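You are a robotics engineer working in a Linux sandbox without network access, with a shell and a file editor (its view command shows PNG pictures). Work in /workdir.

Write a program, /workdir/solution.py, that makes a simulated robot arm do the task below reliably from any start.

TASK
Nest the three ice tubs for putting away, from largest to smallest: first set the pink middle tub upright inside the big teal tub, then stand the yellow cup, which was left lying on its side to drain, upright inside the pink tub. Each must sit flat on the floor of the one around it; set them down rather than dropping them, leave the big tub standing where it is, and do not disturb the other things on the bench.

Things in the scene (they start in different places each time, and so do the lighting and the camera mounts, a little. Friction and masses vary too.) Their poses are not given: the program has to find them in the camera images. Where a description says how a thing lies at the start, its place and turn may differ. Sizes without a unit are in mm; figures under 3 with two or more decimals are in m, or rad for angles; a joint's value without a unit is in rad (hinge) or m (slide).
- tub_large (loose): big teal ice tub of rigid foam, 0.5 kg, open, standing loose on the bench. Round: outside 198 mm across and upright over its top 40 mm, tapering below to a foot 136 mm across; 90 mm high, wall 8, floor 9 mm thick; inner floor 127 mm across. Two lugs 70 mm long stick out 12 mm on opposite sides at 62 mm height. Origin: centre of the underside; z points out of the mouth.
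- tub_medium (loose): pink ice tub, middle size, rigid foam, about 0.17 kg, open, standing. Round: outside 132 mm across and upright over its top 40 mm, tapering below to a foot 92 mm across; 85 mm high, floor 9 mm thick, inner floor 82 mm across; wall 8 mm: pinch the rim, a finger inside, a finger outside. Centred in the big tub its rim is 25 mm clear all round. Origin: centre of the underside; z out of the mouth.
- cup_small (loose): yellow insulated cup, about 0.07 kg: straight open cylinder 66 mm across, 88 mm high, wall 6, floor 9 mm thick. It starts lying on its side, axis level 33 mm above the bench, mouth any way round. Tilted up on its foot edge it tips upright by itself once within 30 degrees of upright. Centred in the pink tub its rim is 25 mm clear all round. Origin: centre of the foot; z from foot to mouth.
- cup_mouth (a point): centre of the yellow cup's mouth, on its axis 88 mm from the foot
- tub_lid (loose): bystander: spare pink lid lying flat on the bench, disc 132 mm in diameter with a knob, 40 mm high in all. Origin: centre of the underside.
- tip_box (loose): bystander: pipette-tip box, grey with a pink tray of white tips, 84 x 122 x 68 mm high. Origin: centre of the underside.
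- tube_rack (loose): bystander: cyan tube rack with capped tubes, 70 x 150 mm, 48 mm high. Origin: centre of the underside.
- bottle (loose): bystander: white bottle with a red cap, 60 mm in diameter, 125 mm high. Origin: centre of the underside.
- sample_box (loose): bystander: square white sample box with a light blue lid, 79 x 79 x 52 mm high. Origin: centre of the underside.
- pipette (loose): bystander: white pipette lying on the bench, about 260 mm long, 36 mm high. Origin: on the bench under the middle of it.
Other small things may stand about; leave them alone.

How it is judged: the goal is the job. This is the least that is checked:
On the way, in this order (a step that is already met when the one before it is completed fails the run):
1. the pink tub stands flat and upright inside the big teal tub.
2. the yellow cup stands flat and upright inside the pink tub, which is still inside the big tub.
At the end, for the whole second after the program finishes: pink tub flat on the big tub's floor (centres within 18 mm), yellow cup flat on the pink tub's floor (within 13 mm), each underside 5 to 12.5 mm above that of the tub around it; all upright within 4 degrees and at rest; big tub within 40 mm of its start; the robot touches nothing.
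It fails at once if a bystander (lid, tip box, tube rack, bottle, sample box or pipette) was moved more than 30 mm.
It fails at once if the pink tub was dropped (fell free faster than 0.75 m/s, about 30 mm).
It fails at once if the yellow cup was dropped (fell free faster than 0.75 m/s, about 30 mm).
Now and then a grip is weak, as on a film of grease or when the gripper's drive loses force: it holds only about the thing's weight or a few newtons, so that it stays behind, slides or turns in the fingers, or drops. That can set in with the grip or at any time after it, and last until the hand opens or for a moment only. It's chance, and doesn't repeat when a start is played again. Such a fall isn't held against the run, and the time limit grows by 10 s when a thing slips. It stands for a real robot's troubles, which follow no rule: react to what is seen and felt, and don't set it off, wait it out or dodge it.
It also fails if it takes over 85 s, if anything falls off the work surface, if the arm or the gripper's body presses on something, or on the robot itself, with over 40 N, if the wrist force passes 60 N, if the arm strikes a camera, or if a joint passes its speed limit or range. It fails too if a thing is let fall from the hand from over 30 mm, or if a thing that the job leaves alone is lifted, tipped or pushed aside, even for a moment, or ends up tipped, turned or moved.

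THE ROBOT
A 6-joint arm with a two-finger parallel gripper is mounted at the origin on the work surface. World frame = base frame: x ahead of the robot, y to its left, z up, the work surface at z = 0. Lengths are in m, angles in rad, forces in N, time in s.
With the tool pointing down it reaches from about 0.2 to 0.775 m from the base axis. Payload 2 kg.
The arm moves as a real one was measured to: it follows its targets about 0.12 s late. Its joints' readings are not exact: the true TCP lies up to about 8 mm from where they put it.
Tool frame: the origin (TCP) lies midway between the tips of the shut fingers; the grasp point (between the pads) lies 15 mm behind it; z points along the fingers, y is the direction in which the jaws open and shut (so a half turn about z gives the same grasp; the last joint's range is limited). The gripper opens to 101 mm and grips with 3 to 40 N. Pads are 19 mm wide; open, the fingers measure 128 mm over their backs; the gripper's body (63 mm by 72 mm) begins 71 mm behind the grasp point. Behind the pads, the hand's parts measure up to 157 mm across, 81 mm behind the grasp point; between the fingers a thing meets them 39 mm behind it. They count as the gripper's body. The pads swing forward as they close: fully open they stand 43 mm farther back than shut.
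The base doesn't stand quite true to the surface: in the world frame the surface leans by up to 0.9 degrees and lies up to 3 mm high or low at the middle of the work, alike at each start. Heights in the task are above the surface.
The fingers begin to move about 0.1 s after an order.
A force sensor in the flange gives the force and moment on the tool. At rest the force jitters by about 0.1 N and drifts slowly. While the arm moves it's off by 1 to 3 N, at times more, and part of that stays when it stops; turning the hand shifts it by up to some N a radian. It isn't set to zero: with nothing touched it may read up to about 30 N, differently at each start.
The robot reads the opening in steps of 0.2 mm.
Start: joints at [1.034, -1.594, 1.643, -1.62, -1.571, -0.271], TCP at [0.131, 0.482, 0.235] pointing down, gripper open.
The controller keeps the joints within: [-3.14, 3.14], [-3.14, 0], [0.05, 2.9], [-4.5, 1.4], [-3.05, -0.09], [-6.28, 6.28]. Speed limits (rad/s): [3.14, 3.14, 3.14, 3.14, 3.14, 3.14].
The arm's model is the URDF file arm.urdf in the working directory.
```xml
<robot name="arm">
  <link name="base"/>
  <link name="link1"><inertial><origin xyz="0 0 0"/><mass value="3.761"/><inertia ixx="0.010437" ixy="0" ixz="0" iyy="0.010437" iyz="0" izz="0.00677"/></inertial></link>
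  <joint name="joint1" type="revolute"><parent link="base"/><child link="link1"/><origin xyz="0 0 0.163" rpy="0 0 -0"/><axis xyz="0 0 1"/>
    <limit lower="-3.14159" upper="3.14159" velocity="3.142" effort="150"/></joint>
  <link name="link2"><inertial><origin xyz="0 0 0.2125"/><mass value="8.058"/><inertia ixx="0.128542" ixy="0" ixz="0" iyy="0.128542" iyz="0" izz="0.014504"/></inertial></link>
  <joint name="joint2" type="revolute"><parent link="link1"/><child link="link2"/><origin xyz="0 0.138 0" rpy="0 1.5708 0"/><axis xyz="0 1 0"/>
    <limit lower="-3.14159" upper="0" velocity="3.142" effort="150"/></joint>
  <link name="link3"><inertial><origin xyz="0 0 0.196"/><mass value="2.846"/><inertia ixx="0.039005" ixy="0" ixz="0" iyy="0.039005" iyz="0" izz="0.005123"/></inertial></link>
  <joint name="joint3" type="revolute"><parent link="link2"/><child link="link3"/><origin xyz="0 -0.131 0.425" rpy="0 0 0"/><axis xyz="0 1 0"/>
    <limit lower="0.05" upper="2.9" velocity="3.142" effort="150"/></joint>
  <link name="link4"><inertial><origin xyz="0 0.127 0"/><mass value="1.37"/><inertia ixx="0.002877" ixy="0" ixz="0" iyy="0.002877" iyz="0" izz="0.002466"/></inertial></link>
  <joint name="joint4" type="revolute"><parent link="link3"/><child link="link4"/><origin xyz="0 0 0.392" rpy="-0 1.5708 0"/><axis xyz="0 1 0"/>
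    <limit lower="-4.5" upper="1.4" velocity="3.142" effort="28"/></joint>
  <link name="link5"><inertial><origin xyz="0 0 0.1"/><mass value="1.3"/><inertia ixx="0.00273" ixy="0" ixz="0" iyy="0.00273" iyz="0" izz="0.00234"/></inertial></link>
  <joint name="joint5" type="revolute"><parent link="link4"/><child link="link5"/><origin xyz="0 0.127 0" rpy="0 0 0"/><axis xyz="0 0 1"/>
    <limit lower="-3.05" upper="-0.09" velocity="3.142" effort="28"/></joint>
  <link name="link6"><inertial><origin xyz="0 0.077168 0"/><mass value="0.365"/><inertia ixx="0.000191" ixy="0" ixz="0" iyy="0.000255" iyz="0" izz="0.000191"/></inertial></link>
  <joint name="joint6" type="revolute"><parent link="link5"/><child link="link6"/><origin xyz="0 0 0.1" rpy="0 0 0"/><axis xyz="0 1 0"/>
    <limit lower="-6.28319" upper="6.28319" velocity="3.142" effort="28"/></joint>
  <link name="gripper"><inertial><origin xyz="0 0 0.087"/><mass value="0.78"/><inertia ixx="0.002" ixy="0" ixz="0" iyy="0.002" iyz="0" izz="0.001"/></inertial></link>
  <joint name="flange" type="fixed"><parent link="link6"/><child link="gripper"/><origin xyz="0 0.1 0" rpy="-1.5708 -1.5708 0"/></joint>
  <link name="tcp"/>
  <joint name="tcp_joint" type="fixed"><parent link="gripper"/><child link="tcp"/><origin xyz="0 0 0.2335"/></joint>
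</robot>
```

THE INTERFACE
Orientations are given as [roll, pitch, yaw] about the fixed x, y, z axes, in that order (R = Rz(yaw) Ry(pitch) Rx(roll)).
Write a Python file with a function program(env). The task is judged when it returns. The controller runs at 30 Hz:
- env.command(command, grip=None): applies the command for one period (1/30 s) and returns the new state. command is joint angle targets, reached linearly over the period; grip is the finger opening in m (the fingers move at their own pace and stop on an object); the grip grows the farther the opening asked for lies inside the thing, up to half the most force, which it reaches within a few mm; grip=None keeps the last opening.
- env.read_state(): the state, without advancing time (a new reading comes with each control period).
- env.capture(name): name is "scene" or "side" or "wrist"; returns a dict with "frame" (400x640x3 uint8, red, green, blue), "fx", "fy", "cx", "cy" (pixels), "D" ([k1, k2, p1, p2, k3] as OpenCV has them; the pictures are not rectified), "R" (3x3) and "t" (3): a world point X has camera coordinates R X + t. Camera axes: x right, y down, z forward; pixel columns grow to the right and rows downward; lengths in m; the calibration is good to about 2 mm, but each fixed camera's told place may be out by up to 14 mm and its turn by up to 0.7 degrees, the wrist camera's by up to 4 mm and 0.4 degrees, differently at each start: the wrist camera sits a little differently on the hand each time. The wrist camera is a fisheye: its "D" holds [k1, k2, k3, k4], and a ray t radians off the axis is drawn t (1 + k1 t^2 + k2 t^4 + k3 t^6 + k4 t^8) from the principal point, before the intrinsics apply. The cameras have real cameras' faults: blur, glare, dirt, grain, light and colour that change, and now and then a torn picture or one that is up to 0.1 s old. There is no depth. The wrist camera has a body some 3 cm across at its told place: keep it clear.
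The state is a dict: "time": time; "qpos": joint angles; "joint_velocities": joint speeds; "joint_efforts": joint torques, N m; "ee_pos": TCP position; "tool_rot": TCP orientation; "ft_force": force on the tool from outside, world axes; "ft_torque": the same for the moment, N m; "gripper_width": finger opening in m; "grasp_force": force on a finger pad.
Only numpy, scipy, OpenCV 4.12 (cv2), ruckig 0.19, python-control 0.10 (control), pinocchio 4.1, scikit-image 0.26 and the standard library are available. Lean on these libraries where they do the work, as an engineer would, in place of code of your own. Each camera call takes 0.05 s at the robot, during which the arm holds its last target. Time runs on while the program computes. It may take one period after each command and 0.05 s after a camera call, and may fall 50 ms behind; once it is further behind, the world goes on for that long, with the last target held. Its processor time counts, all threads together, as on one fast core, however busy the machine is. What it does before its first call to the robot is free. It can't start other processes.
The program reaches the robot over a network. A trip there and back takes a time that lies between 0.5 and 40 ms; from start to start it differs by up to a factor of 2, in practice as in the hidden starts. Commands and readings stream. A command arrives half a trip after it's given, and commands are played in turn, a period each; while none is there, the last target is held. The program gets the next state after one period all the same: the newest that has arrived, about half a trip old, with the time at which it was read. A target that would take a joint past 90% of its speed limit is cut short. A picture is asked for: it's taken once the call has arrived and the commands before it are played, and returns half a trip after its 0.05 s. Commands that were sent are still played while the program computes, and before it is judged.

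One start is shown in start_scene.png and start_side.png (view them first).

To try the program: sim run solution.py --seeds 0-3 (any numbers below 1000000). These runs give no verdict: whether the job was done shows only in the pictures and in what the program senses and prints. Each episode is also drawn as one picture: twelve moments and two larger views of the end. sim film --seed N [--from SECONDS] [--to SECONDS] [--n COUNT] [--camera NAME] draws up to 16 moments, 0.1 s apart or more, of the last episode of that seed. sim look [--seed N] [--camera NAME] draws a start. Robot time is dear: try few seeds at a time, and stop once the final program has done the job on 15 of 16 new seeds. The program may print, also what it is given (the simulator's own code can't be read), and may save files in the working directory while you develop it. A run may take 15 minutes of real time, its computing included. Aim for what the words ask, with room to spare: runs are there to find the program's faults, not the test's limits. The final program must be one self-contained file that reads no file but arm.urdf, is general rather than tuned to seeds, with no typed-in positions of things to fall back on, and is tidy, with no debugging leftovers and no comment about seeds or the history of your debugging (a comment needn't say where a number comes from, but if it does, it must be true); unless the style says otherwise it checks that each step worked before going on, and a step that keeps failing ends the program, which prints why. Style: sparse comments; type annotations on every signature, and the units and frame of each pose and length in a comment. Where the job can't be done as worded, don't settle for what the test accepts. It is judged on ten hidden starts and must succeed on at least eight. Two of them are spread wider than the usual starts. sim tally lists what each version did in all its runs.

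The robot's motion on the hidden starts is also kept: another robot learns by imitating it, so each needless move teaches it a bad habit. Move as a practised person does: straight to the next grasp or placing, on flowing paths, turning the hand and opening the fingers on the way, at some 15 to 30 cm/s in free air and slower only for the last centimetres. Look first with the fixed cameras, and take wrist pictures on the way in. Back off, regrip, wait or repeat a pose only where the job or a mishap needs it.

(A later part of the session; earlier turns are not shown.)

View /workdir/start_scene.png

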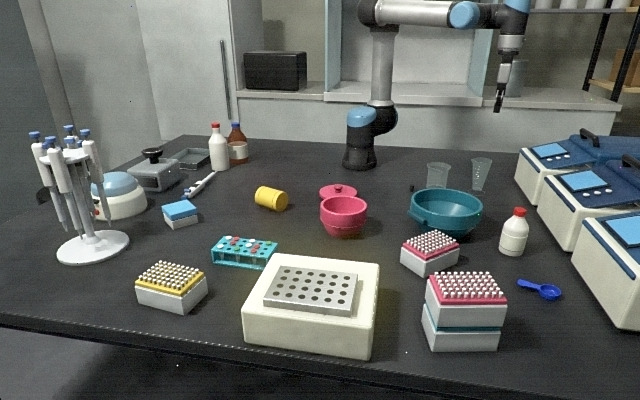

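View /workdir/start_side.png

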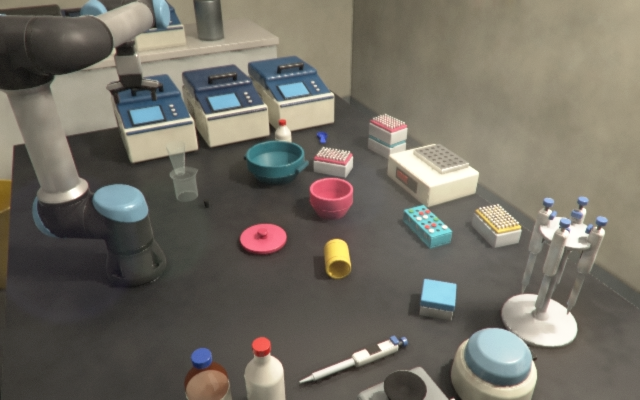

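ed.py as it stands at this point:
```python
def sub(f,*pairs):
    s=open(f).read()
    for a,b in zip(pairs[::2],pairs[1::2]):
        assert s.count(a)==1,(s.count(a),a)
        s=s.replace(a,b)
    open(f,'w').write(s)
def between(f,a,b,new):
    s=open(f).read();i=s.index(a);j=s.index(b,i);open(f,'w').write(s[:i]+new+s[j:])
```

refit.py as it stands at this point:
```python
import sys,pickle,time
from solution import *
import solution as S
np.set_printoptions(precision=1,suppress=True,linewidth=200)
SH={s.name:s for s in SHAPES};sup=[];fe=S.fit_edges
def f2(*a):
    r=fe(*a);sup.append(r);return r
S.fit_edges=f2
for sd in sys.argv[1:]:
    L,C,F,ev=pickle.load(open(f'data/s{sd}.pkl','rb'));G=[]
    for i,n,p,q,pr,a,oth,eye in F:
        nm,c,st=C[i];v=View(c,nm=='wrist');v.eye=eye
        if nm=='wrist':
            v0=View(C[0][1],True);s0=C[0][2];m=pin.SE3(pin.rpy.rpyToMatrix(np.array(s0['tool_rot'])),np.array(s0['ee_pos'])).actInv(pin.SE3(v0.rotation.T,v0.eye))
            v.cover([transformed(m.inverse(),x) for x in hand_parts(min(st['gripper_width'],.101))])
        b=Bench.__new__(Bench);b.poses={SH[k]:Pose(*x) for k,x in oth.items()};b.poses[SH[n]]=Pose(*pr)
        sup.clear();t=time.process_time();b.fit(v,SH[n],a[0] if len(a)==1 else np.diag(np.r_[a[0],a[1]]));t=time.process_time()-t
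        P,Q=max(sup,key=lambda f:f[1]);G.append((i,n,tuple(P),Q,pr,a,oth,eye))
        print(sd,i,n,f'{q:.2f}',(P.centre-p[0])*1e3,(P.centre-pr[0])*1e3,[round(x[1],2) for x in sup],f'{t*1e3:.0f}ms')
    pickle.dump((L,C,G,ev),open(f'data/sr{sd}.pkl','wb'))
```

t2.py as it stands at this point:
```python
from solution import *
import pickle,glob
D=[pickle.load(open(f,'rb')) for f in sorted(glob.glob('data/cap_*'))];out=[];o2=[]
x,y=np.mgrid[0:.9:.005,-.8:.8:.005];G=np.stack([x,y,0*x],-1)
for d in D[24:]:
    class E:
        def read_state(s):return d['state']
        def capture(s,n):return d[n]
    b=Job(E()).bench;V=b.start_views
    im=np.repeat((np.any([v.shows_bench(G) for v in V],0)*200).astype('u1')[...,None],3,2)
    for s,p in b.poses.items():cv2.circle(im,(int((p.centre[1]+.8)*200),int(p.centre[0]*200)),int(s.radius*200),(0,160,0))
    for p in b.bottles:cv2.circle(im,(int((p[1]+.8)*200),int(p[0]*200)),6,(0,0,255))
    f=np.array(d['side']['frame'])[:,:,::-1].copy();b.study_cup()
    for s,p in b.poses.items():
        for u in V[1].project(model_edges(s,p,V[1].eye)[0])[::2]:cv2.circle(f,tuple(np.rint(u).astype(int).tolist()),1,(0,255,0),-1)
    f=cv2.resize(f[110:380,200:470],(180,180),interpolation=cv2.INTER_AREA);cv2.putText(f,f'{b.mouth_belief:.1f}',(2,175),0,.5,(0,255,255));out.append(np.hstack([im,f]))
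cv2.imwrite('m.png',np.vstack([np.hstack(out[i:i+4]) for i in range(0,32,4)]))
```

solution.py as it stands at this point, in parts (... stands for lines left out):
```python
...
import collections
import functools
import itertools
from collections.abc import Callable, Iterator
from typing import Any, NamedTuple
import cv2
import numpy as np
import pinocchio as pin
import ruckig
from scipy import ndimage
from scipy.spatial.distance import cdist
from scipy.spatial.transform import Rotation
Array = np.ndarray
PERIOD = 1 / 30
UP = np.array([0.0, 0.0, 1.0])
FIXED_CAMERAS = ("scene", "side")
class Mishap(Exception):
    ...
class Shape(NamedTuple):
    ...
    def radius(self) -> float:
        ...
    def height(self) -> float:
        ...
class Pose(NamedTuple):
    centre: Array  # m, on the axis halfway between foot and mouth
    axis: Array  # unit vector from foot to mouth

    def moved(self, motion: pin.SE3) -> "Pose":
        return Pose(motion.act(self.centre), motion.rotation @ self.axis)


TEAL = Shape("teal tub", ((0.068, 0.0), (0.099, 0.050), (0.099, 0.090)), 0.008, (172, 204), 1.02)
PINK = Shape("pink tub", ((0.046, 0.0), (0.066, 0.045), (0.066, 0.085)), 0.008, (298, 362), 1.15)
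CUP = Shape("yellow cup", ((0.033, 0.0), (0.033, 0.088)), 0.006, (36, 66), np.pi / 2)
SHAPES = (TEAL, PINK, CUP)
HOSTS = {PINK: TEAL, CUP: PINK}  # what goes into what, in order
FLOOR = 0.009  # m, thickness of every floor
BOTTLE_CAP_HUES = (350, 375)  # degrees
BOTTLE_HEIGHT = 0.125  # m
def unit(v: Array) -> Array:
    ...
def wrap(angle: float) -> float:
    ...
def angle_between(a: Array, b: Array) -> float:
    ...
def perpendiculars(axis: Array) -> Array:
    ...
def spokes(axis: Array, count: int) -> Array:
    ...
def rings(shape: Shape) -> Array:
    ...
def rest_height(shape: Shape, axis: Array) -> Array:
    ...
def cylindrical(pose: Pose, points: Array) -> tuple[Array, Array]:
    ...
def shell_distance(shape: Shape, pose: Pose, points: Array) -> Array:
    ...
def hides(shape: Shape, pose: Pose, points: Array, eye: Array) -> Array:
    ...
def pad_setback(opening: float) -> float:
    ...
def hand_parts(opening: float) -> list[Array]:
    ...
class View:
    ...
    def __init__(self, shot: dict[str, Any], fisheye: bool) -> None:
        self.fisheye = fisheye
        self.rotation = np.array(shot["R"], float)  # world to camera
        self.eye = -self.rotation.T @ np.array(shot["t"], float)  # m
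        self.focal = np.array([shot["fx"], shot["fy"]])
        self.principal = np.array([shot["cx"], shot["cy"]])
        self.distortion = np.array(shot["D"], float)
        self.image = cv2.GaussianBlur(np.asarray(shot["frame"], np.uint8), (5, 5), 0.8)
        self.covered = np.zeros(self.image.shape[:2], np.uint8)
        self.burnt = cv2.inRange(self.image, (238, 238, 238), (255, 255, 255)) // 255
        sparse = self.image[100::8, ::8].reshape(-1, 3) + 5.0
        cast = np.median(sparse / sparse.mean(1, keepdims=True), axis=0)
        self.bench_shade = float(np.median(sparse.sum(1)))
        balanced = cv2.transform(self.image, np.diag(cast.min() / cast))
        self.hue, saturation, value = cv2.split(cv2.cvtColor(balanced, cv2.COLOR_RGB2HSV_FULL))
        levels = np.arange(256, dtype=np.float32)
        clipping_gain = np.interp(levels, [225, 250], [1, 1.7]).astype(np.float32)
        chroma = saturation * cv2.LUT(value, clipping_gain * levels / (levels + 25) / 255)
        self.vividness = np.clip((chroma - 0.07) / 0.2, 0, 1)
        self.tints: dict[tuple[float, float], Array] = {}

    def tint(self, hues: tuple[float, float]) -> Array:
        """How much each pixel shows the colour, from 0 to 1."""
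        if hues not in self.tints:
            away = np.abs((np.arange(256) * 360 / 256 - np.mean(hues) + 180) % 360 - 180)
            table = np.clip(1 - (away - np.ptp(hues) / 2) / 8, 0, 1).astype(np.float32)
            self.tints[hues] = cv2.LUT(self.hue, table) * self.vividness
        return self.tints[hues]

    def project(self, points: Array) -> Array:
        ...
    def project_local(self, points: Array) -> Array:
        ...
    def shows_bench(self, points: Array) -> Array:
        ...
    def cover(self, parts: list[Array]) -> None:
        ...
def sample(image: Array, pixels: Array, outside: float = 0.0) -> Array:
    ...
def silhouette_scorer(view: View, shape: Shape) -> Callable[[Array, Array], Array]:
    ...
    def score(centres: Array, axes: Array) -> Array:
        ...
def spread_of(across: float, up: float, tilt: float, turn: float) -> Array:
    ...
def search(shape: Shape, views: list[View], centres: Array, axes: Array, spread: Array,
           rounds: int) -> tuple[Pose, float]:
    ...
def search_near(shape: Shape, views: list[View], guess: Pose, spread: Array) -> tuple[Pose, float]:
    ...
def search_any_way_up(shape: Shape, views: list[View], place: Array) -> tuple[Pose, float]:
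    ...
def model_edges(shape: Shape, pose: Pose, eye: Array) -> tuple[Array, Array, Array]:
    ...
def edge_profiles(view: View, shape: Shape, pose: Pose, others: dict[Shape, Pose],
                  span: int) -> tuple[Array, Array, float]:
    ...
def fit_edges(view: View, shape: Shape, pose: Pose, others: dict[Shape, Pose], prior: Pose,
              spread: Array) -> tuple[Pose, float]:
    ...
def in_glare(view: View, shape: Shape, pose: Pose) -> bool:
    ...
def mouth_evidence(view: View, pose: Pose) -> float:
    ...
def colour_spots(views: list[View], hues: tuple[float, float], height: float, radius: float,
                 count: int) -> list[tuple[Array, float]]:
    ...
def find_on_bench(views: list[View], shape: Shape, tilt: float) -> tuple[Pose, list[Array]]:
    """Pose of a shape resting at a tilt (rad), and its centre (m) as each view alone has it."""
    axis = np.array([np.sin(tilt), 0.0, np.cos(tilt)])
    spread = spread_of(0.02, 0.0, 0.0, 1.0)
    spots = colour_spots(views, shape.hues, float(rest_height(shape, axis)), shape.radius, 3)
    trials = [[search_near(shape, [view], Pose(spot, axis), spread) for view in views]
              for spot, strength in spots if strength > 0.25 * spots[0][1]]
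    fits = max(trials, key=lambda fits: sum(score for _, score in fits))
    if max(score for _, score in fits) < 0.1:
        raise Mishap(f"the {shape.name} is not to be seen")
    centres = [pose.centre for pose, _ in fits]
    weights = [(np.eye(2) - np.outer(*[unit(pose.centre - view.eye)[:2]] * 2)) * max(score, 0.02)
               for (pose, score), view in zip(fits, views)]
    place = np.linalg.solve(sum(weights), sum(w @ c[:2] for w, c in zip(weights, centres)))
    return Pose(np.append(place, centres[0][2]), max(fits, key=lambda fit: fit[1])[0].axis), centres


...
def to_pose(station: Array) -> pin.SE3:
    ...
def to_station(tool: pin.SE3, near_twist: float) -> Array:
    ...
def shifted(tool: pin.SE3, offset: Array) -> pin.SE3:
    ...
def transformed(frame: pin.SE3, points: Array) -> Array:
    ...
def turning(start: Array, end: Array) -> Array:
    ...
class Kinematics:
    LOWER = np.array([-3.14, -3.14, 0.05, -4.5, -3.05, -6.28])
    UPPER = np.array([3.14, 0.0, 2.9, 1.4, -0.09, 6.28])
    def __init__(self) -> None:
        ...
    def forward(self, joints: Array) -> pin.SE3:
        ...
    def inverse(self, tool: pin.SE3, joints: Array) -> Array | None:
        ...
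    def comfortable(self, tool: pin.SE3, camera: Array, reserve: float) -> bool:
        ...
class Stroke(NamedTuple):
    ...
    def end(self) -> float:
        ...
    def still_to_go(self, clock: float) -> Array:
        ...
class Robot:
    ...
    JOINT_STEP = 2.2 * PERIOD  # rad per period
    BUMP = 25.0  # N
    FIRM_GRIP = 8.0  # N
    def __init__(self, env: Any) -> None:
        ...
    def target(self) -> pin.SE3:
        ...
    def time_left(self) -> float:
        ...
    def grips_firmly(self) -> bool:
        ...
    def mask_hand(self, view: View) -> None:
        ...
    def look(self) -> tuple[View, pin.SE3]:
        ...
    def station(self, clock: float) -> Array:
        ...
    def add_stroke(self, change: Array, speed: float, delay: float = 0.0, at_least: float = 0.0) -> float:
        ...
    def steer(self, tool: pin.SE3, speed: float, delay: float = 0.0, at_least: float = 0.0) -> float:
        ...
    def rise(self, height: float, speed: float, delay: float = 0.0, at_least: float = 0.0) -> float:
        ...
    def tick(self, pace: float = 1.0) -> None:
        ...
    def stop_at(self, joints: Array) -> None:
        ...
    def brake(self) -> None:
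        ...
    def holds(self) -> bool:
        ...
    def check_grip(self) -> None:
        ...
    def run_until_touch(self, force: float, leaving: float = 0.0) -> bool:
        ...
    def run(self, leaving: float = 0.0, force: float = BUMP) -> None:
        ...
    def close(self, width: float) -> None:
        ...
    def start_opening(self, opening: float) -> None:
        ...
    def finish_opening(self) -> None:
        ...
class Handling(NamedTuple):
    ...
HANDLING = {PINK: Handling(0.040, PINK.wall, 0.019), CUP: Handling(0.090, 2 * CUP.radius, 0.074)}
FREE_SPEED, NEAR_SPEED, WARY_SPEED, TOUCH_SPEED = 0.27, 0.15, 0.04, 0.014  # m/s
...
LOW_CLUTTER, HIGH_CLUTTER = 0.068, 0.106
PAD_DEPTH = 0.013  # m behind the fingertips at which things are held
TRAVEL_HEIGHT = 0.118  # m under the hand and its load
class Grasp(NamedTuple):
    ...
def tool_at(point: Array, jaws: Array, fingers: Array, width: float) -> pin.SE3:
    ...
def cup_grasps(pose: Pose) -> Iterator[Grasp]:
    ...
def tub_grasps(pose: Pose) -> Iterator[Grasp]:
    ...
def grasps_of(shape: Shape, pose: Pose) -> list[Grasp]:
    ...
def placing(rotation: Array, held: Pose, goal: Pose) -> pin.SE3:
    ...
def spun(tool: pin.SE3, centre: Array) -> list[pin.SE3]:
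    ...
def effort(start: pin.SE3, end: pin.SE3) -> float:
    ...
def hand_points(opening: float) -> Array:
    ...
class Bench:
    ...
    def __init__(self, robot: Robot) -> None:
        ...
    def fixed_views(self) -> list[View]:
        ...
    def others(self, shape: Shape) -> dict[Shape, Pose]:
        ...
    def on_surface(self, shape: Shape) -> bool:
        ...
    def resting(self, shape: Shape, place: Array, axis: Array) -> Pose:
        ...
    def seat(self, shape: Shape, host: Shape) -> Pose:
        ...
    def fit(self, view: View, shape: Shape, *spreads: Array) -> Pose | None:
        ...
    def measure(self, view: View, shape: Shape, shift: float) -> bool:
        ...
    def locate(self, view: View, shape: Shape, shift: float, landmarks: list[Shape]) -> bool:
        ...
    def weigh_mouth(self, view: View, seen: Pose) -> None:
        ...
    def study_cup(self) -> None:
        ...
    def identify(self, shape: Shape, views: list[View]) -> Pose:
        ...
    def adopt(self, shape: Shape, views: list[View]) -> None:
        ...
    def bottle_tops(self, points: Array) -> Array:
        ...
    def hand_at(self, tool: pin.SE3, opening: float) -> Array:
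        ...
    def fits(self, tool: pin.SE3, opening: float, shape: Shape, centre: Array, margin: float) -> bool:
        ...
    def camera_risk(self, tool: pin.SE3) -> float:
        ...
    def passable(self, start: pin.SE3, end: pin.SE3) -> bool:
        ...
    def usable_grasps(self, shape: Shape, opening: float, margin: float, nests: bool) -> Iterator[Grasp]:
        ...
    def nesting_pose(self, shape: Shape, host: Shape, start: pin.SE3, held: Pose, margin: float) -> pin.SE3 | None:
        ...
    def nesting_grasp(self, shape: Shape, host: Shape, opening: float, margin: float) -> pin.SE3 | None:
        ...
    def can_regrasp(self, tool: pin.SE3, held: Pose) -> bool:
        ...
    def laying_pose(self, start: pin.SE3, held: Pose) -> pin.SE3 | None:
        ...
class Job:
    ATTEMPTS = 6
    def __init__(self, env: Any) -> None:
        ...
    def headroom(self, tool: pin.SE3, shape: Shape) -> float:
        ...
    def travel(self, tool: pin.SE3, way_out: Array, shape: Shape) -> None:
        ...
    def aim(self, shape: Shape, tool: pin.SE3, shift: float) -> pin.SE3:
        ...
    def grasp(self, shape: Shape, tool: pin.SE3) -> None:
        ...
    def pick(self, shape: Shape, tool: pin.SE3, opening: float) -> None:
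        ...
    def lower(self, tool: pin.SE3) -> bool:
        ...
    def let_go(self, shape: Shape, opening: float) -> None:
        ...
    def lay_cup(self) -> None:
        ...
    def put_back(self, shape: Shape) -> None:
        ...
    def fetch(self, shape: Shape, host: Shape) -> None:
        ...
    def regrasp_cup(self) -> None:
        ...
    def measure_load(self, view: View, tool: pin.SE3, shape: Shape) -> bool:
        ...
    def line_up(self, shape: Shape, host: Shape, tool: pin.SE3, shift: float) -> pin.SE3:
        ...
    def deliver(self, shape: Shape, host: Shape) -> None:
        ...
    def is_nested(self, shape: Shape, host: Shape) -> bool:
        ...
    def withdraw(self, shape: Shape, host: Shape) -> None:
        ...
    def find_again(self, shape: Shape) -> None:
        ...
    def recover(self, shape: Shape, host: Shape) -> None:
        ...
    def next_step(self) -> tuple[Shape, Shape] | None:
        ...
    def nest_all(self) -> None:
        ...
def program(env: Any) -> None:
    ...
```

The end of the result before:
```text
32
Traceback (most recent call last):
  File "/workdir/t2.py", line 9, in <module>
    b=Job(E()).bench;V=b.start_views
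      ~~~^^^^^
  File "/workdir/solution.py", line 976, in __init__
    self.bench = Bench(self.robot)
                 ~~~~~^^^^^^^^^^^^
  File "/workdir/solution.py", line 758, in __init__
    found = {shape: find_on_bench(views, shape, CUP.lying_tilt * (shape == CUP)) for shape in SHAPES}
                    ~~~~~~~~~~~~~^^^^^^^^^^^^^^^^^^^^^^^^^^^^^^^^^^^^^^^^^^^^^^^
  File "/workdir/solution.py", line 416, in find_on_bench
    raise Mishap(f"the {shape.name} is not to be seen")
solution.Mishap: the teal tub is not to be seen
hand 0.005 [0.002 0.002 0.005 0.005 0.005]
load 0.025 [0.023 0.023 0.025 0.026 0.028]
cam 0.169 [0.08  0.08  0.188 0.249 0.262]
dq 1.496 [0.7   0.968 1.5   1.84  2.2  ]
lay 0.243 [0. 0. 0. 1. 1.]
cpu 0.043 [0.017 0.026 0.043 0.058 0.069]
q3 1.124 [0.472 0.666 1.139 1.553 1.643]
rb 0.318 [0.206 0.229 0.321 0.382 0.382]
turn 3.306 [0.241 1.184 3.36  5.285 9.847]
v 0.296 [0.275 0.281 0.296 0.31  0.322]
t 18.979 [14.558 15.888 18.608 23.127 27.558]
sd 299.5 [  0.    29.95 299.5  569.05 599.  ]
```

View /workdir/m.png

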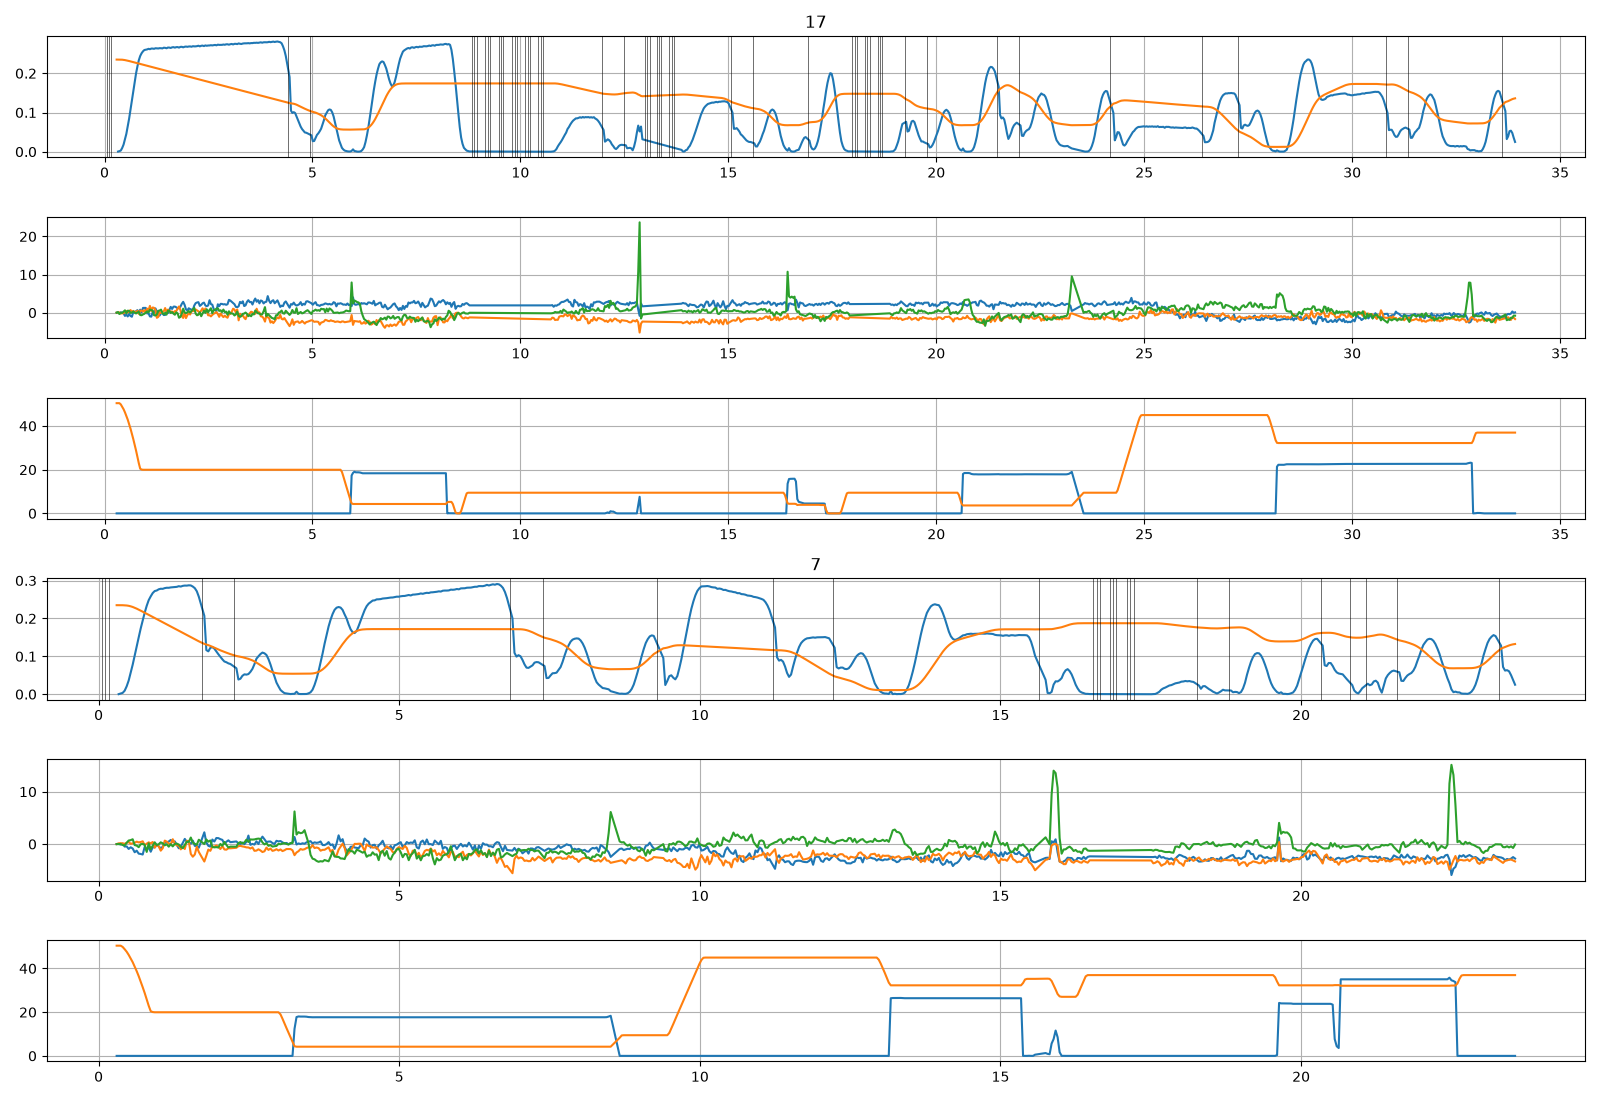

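```bash
cd /workdir; cat > t3.py <<'E'
from solution import *
import pickle,glob
np.set_printoptions(precision=2,suppress=True)
D=[pickle.load(open(f,'rb')) for f in sorted(glob.glob('data/cap_*'))];R=[]
for i,d in enumerate(D):
    V=[View(d[n],False) for n in FIXED_CAMERAS]
    for sh in SHAPES:
        t=CUP.lying_tilt*(sh==CUP);ax=np.array([np.sin(t),0,np.cos(t)])
        sp=colour_spots(V,sh.hues,float(rest_height(sh,ax)),sh.radius,3)
        T=[(s[:2],round(k,3),np.array([search_near(sh,[v],Pose(s,ax),spread_of(.02,0,0,1))[1] for v in V])) for s,k in sp]
        S=sorted([x[2].sum() for x in T]);R.append((min(S[-1],S[-1]-S[-2]),i,sh,T,V))
R.sort(key=lambda r:r[0]);o=[]
for m,i,sh,T,V in R[:8]:
    print(round(m,2),i,sh.name,T)
    o.append(np.hstack([x[100:340,150:560] for v in V for x in (v.image[:,:,::-1],np.repeat((v.tint(sh.hues)*255).astype('u1')[...,None],3,2))]))
cv2.imwrite('m.png',np.vstack(o[:5]))
E
OMP_NUM_THREADS=1 python t3.py 2>&1 | sed 's/array//g'
```

View /workdir/m.png

```text
-0.13 28 teal tub [(([ 0.52, -0.01]), 0.166, ([-0.16,  0.03])), (([ 0.73, -0.25]), 0.049, ([-0.32, -0.31])), (([ 0.68, -0.38]), 0.038, ([-0.29, -0.27]))]
0.0 4 yellow cup [(([ 0.47, -0.24]), 0.446, ([0.4, 0.4])), (([ 0.51, -0.21]), 0.443, ([0.4, 0.4])), (([0.59, 0.62]), 0.024, ([-0.43, -0.26]))]
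0.0 23 yellow cup [(([ 0.48, -0.36]), 0.446, ([0.43, 0.46])), (([ 0.46, -0.42]), 0.417, ([0.41, 0.47])), (([ 0.83, -0.03]), 0.011, ([-0.12, -0.02]))]
0.0 47 yellow cup [(([0.66, 0.03]), 0.474, ([0.46, 0.45])), (([0.66, 0.07]), 0.473, ([0.46, 0.45])), (([ 0.85, -0.02]), 0.019, ([-0.47, -0.12]))]
0.0 11 yellow cup [(([ 0.64, -0.07]), 0.47, ([0.42, 0.43])), (([ 0.63, -0.12]), 0.463, ([0.42, 0.43])), (([0.48, 0.7 ]), 0.008, ([-0.28, -0.41]))]
0.0 9 yellow cup [(([0.59, 0.03]), 0.472, ([0.39, 0.42])), (([ 0.57, -0.02]), 0.47, ([0.39, 0.42])), (([0.46, 0.68]), 0.006, ([-0.22, -0.44]))]
0.0 36 yellow cup [(([ 0.57, -0.2 ]), 0.45, ([0.38, 0.39])), (([ 0.52, -0.24]), 0.443, ([0.38, 0.39])), (([0.85, 0.  ]), 0.013, ([-0.25, -0.08]))]
0.01 54 yellow cup [(([0.49, 0.33]), 0.438, ([0.41, 0.32])), (([0.52, 0.39]), 0.434, ([0.41, 0.32])), (([0.37, 0.65]), 0.014, ([-0.41, -0.24]))]
```

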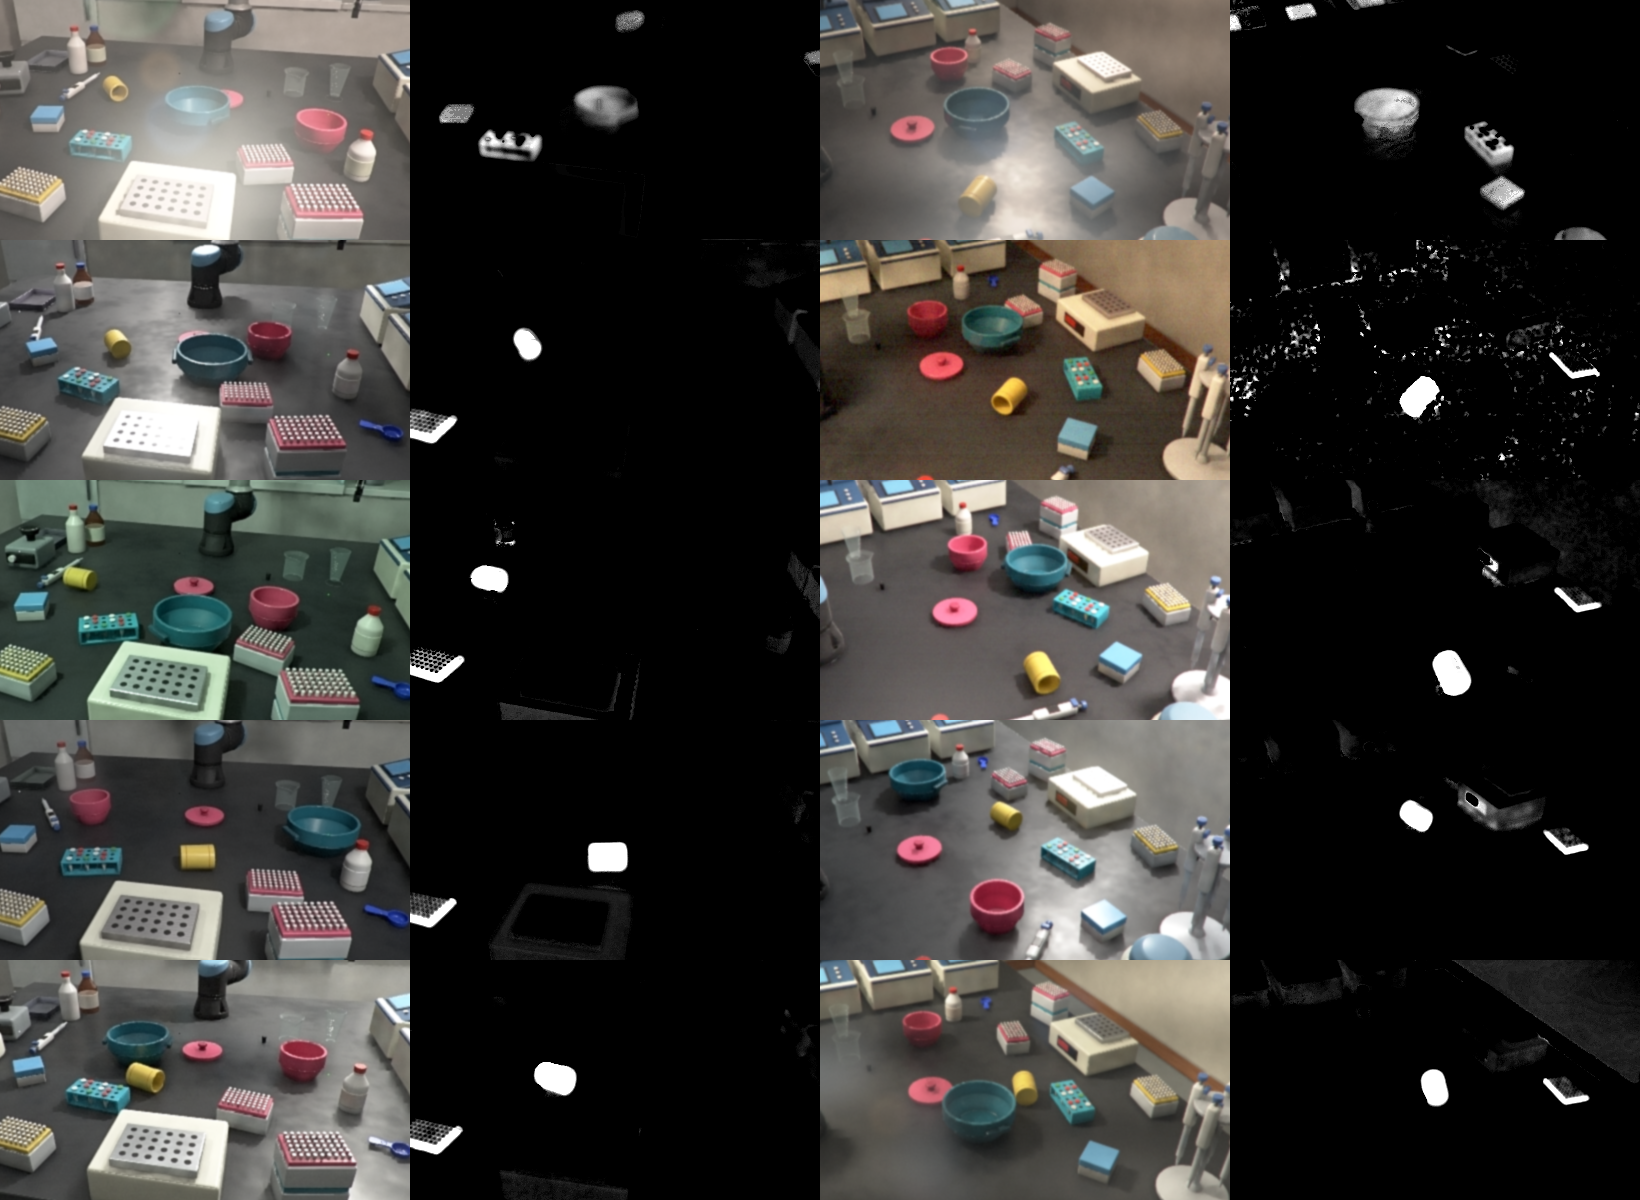

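```bash
cd /workdir; python - <<'E' 2>&1
from ed import *
between('src/p1.py',"        levels = np.arange","        self.vividness",'''        darkest = cv2.blur(cv2.erode(self.image[4::8, 4::8].min(2), np.ones((5, 5), np.uint8)), (5, 5))
        veil = cv2.resize(0.8 * np.maximum(darkest.astype(np.float32) - 60, 0), value.shape[::-1])
        clipping = cv2.LUT(value, np.interp(np.arange(256), [225, 250], [0, 110]).astype(np.float32))
        value = value.astype(np.float32)
        chroma = saturation * value / 255 / (np.maximum(value - np.maximum(veil, clipping), 0.4 * value) + 25)
''')
sub('src/p1.py',"(172, 204)","(172, 208)","in fits) < 0.1:","in fits) < -0.15:","max(score, 0.02)","max(score + 0.2, 0.02)")
sub('t3.py',"S=sorted([x[2].sum() for x in T]);","B=max(T,key=lambda x:x[2].sum());S=sorted([-1]+[x[2].sum() for x in T if x is B or np.linalg.norm(x[0]-B[0])>.09]);")
E
cat src/p1.py src/p2.py > solution.py; export OMP_NUM_THREADS=1; python t3.py 2>&1 | sed 's/array//g'; python t2.py 2>&1;  python refit.py 0 12 14 19 20 > rf.txt 2>&1; python - <<'E'
import re
for l in open('/workdir/rf.txt'):
    p=l.split();b=max(map(float,re.findall(r'\d\.\d+',l[l.rindex('['):l.rindex(']')])))
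    if b<.72 and not(p[2]=='yellow' and int(p[1])<8):print(p[:5],b)
E
```

View /workdir/m.png

```text
0.16 28 teal tub [(([ 0.52, -0.01]), 0.334, ([0.04, 0.11])), (([ 0.68, -0.39]), 0.083, ([-0.19, -0.18])), (([ 0.73, -0.25]), 0.082, ([-0.26, -0.25]))]
0.34 28 yellow cup [(([ 0.39, -0.31]), 0.529, ([0.34, 0.  ])), (([0.63, 0.63]), 0.005, ([-0.45, -0.3 ])), (([0.41, 0.72]), 0.005, ([-0.34, -0.38]))]
0.49 18 teal tub [(([0.57, 0.08]), 0.4, ([0.06, 0.43])), (([ 0.77, -0.15]), 0.104, ([-0.17, -0.03])), (([ 0.61, -0.66]), 0.086, ([-0.31, -0.1 ]))]
0.49 21 pink tub [(([0.55, 0.1 ]), 0.473, ([0.12, 0.38])), (([0.38, 0.  ]), 0.185, ([-0.16,  0.04])), (([0.65, 0.22]), 0.04, ([-0.28,  0.04]))]
0.53 34 pink tub [(([ 0.4 , -0.32]), 0.612, ([0.33, 0.44])), (([ 0.39, -0.04]), 0.363, ([-0.03,  0.26])), (([ 0.21, -0.4 ]), 0.101, ([-0.2 , -0.36]))]
0.53 7 pink tub [(([ 0.5 , -0.06]), 0.549, ([0.3 , 0.42])), (([ 0.39, -0.01]), 0.26, ([-0.01,  0.18])), (([0.8 , 0.27]), 0.037, ([-0.15, -0.23]))]
0.55 46 yellow cup [(([ 0.48, -0.18]), 0.306, ([0.18, 0.37])), (([0.49, 0.68]), 0.011, ([-0.36, -0.37])), (([0.59, 0.64]), 0.01, ([-0.42, -0.37]))]
0.55 41 pink tub [(([ 0.57, -0.01]), 0.62, ([0.32, 0.4 ])), (([ 0.36, -0.02]), 0.311, ([0.07, 0.1 ])), (([0.69, 0.16]), 0.082, ([-0.19, -0.21]))]
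['0', '7', 'pink', 'tub', '0.65'] 0.71
['0', '12', 'pink', 'tub', '0.52'] 0.61
['0', '13', 'yellow', 'cup', '0.49'] 0.52
['0', '13', 'pink', 'tub', '0.63'] 0.71
```

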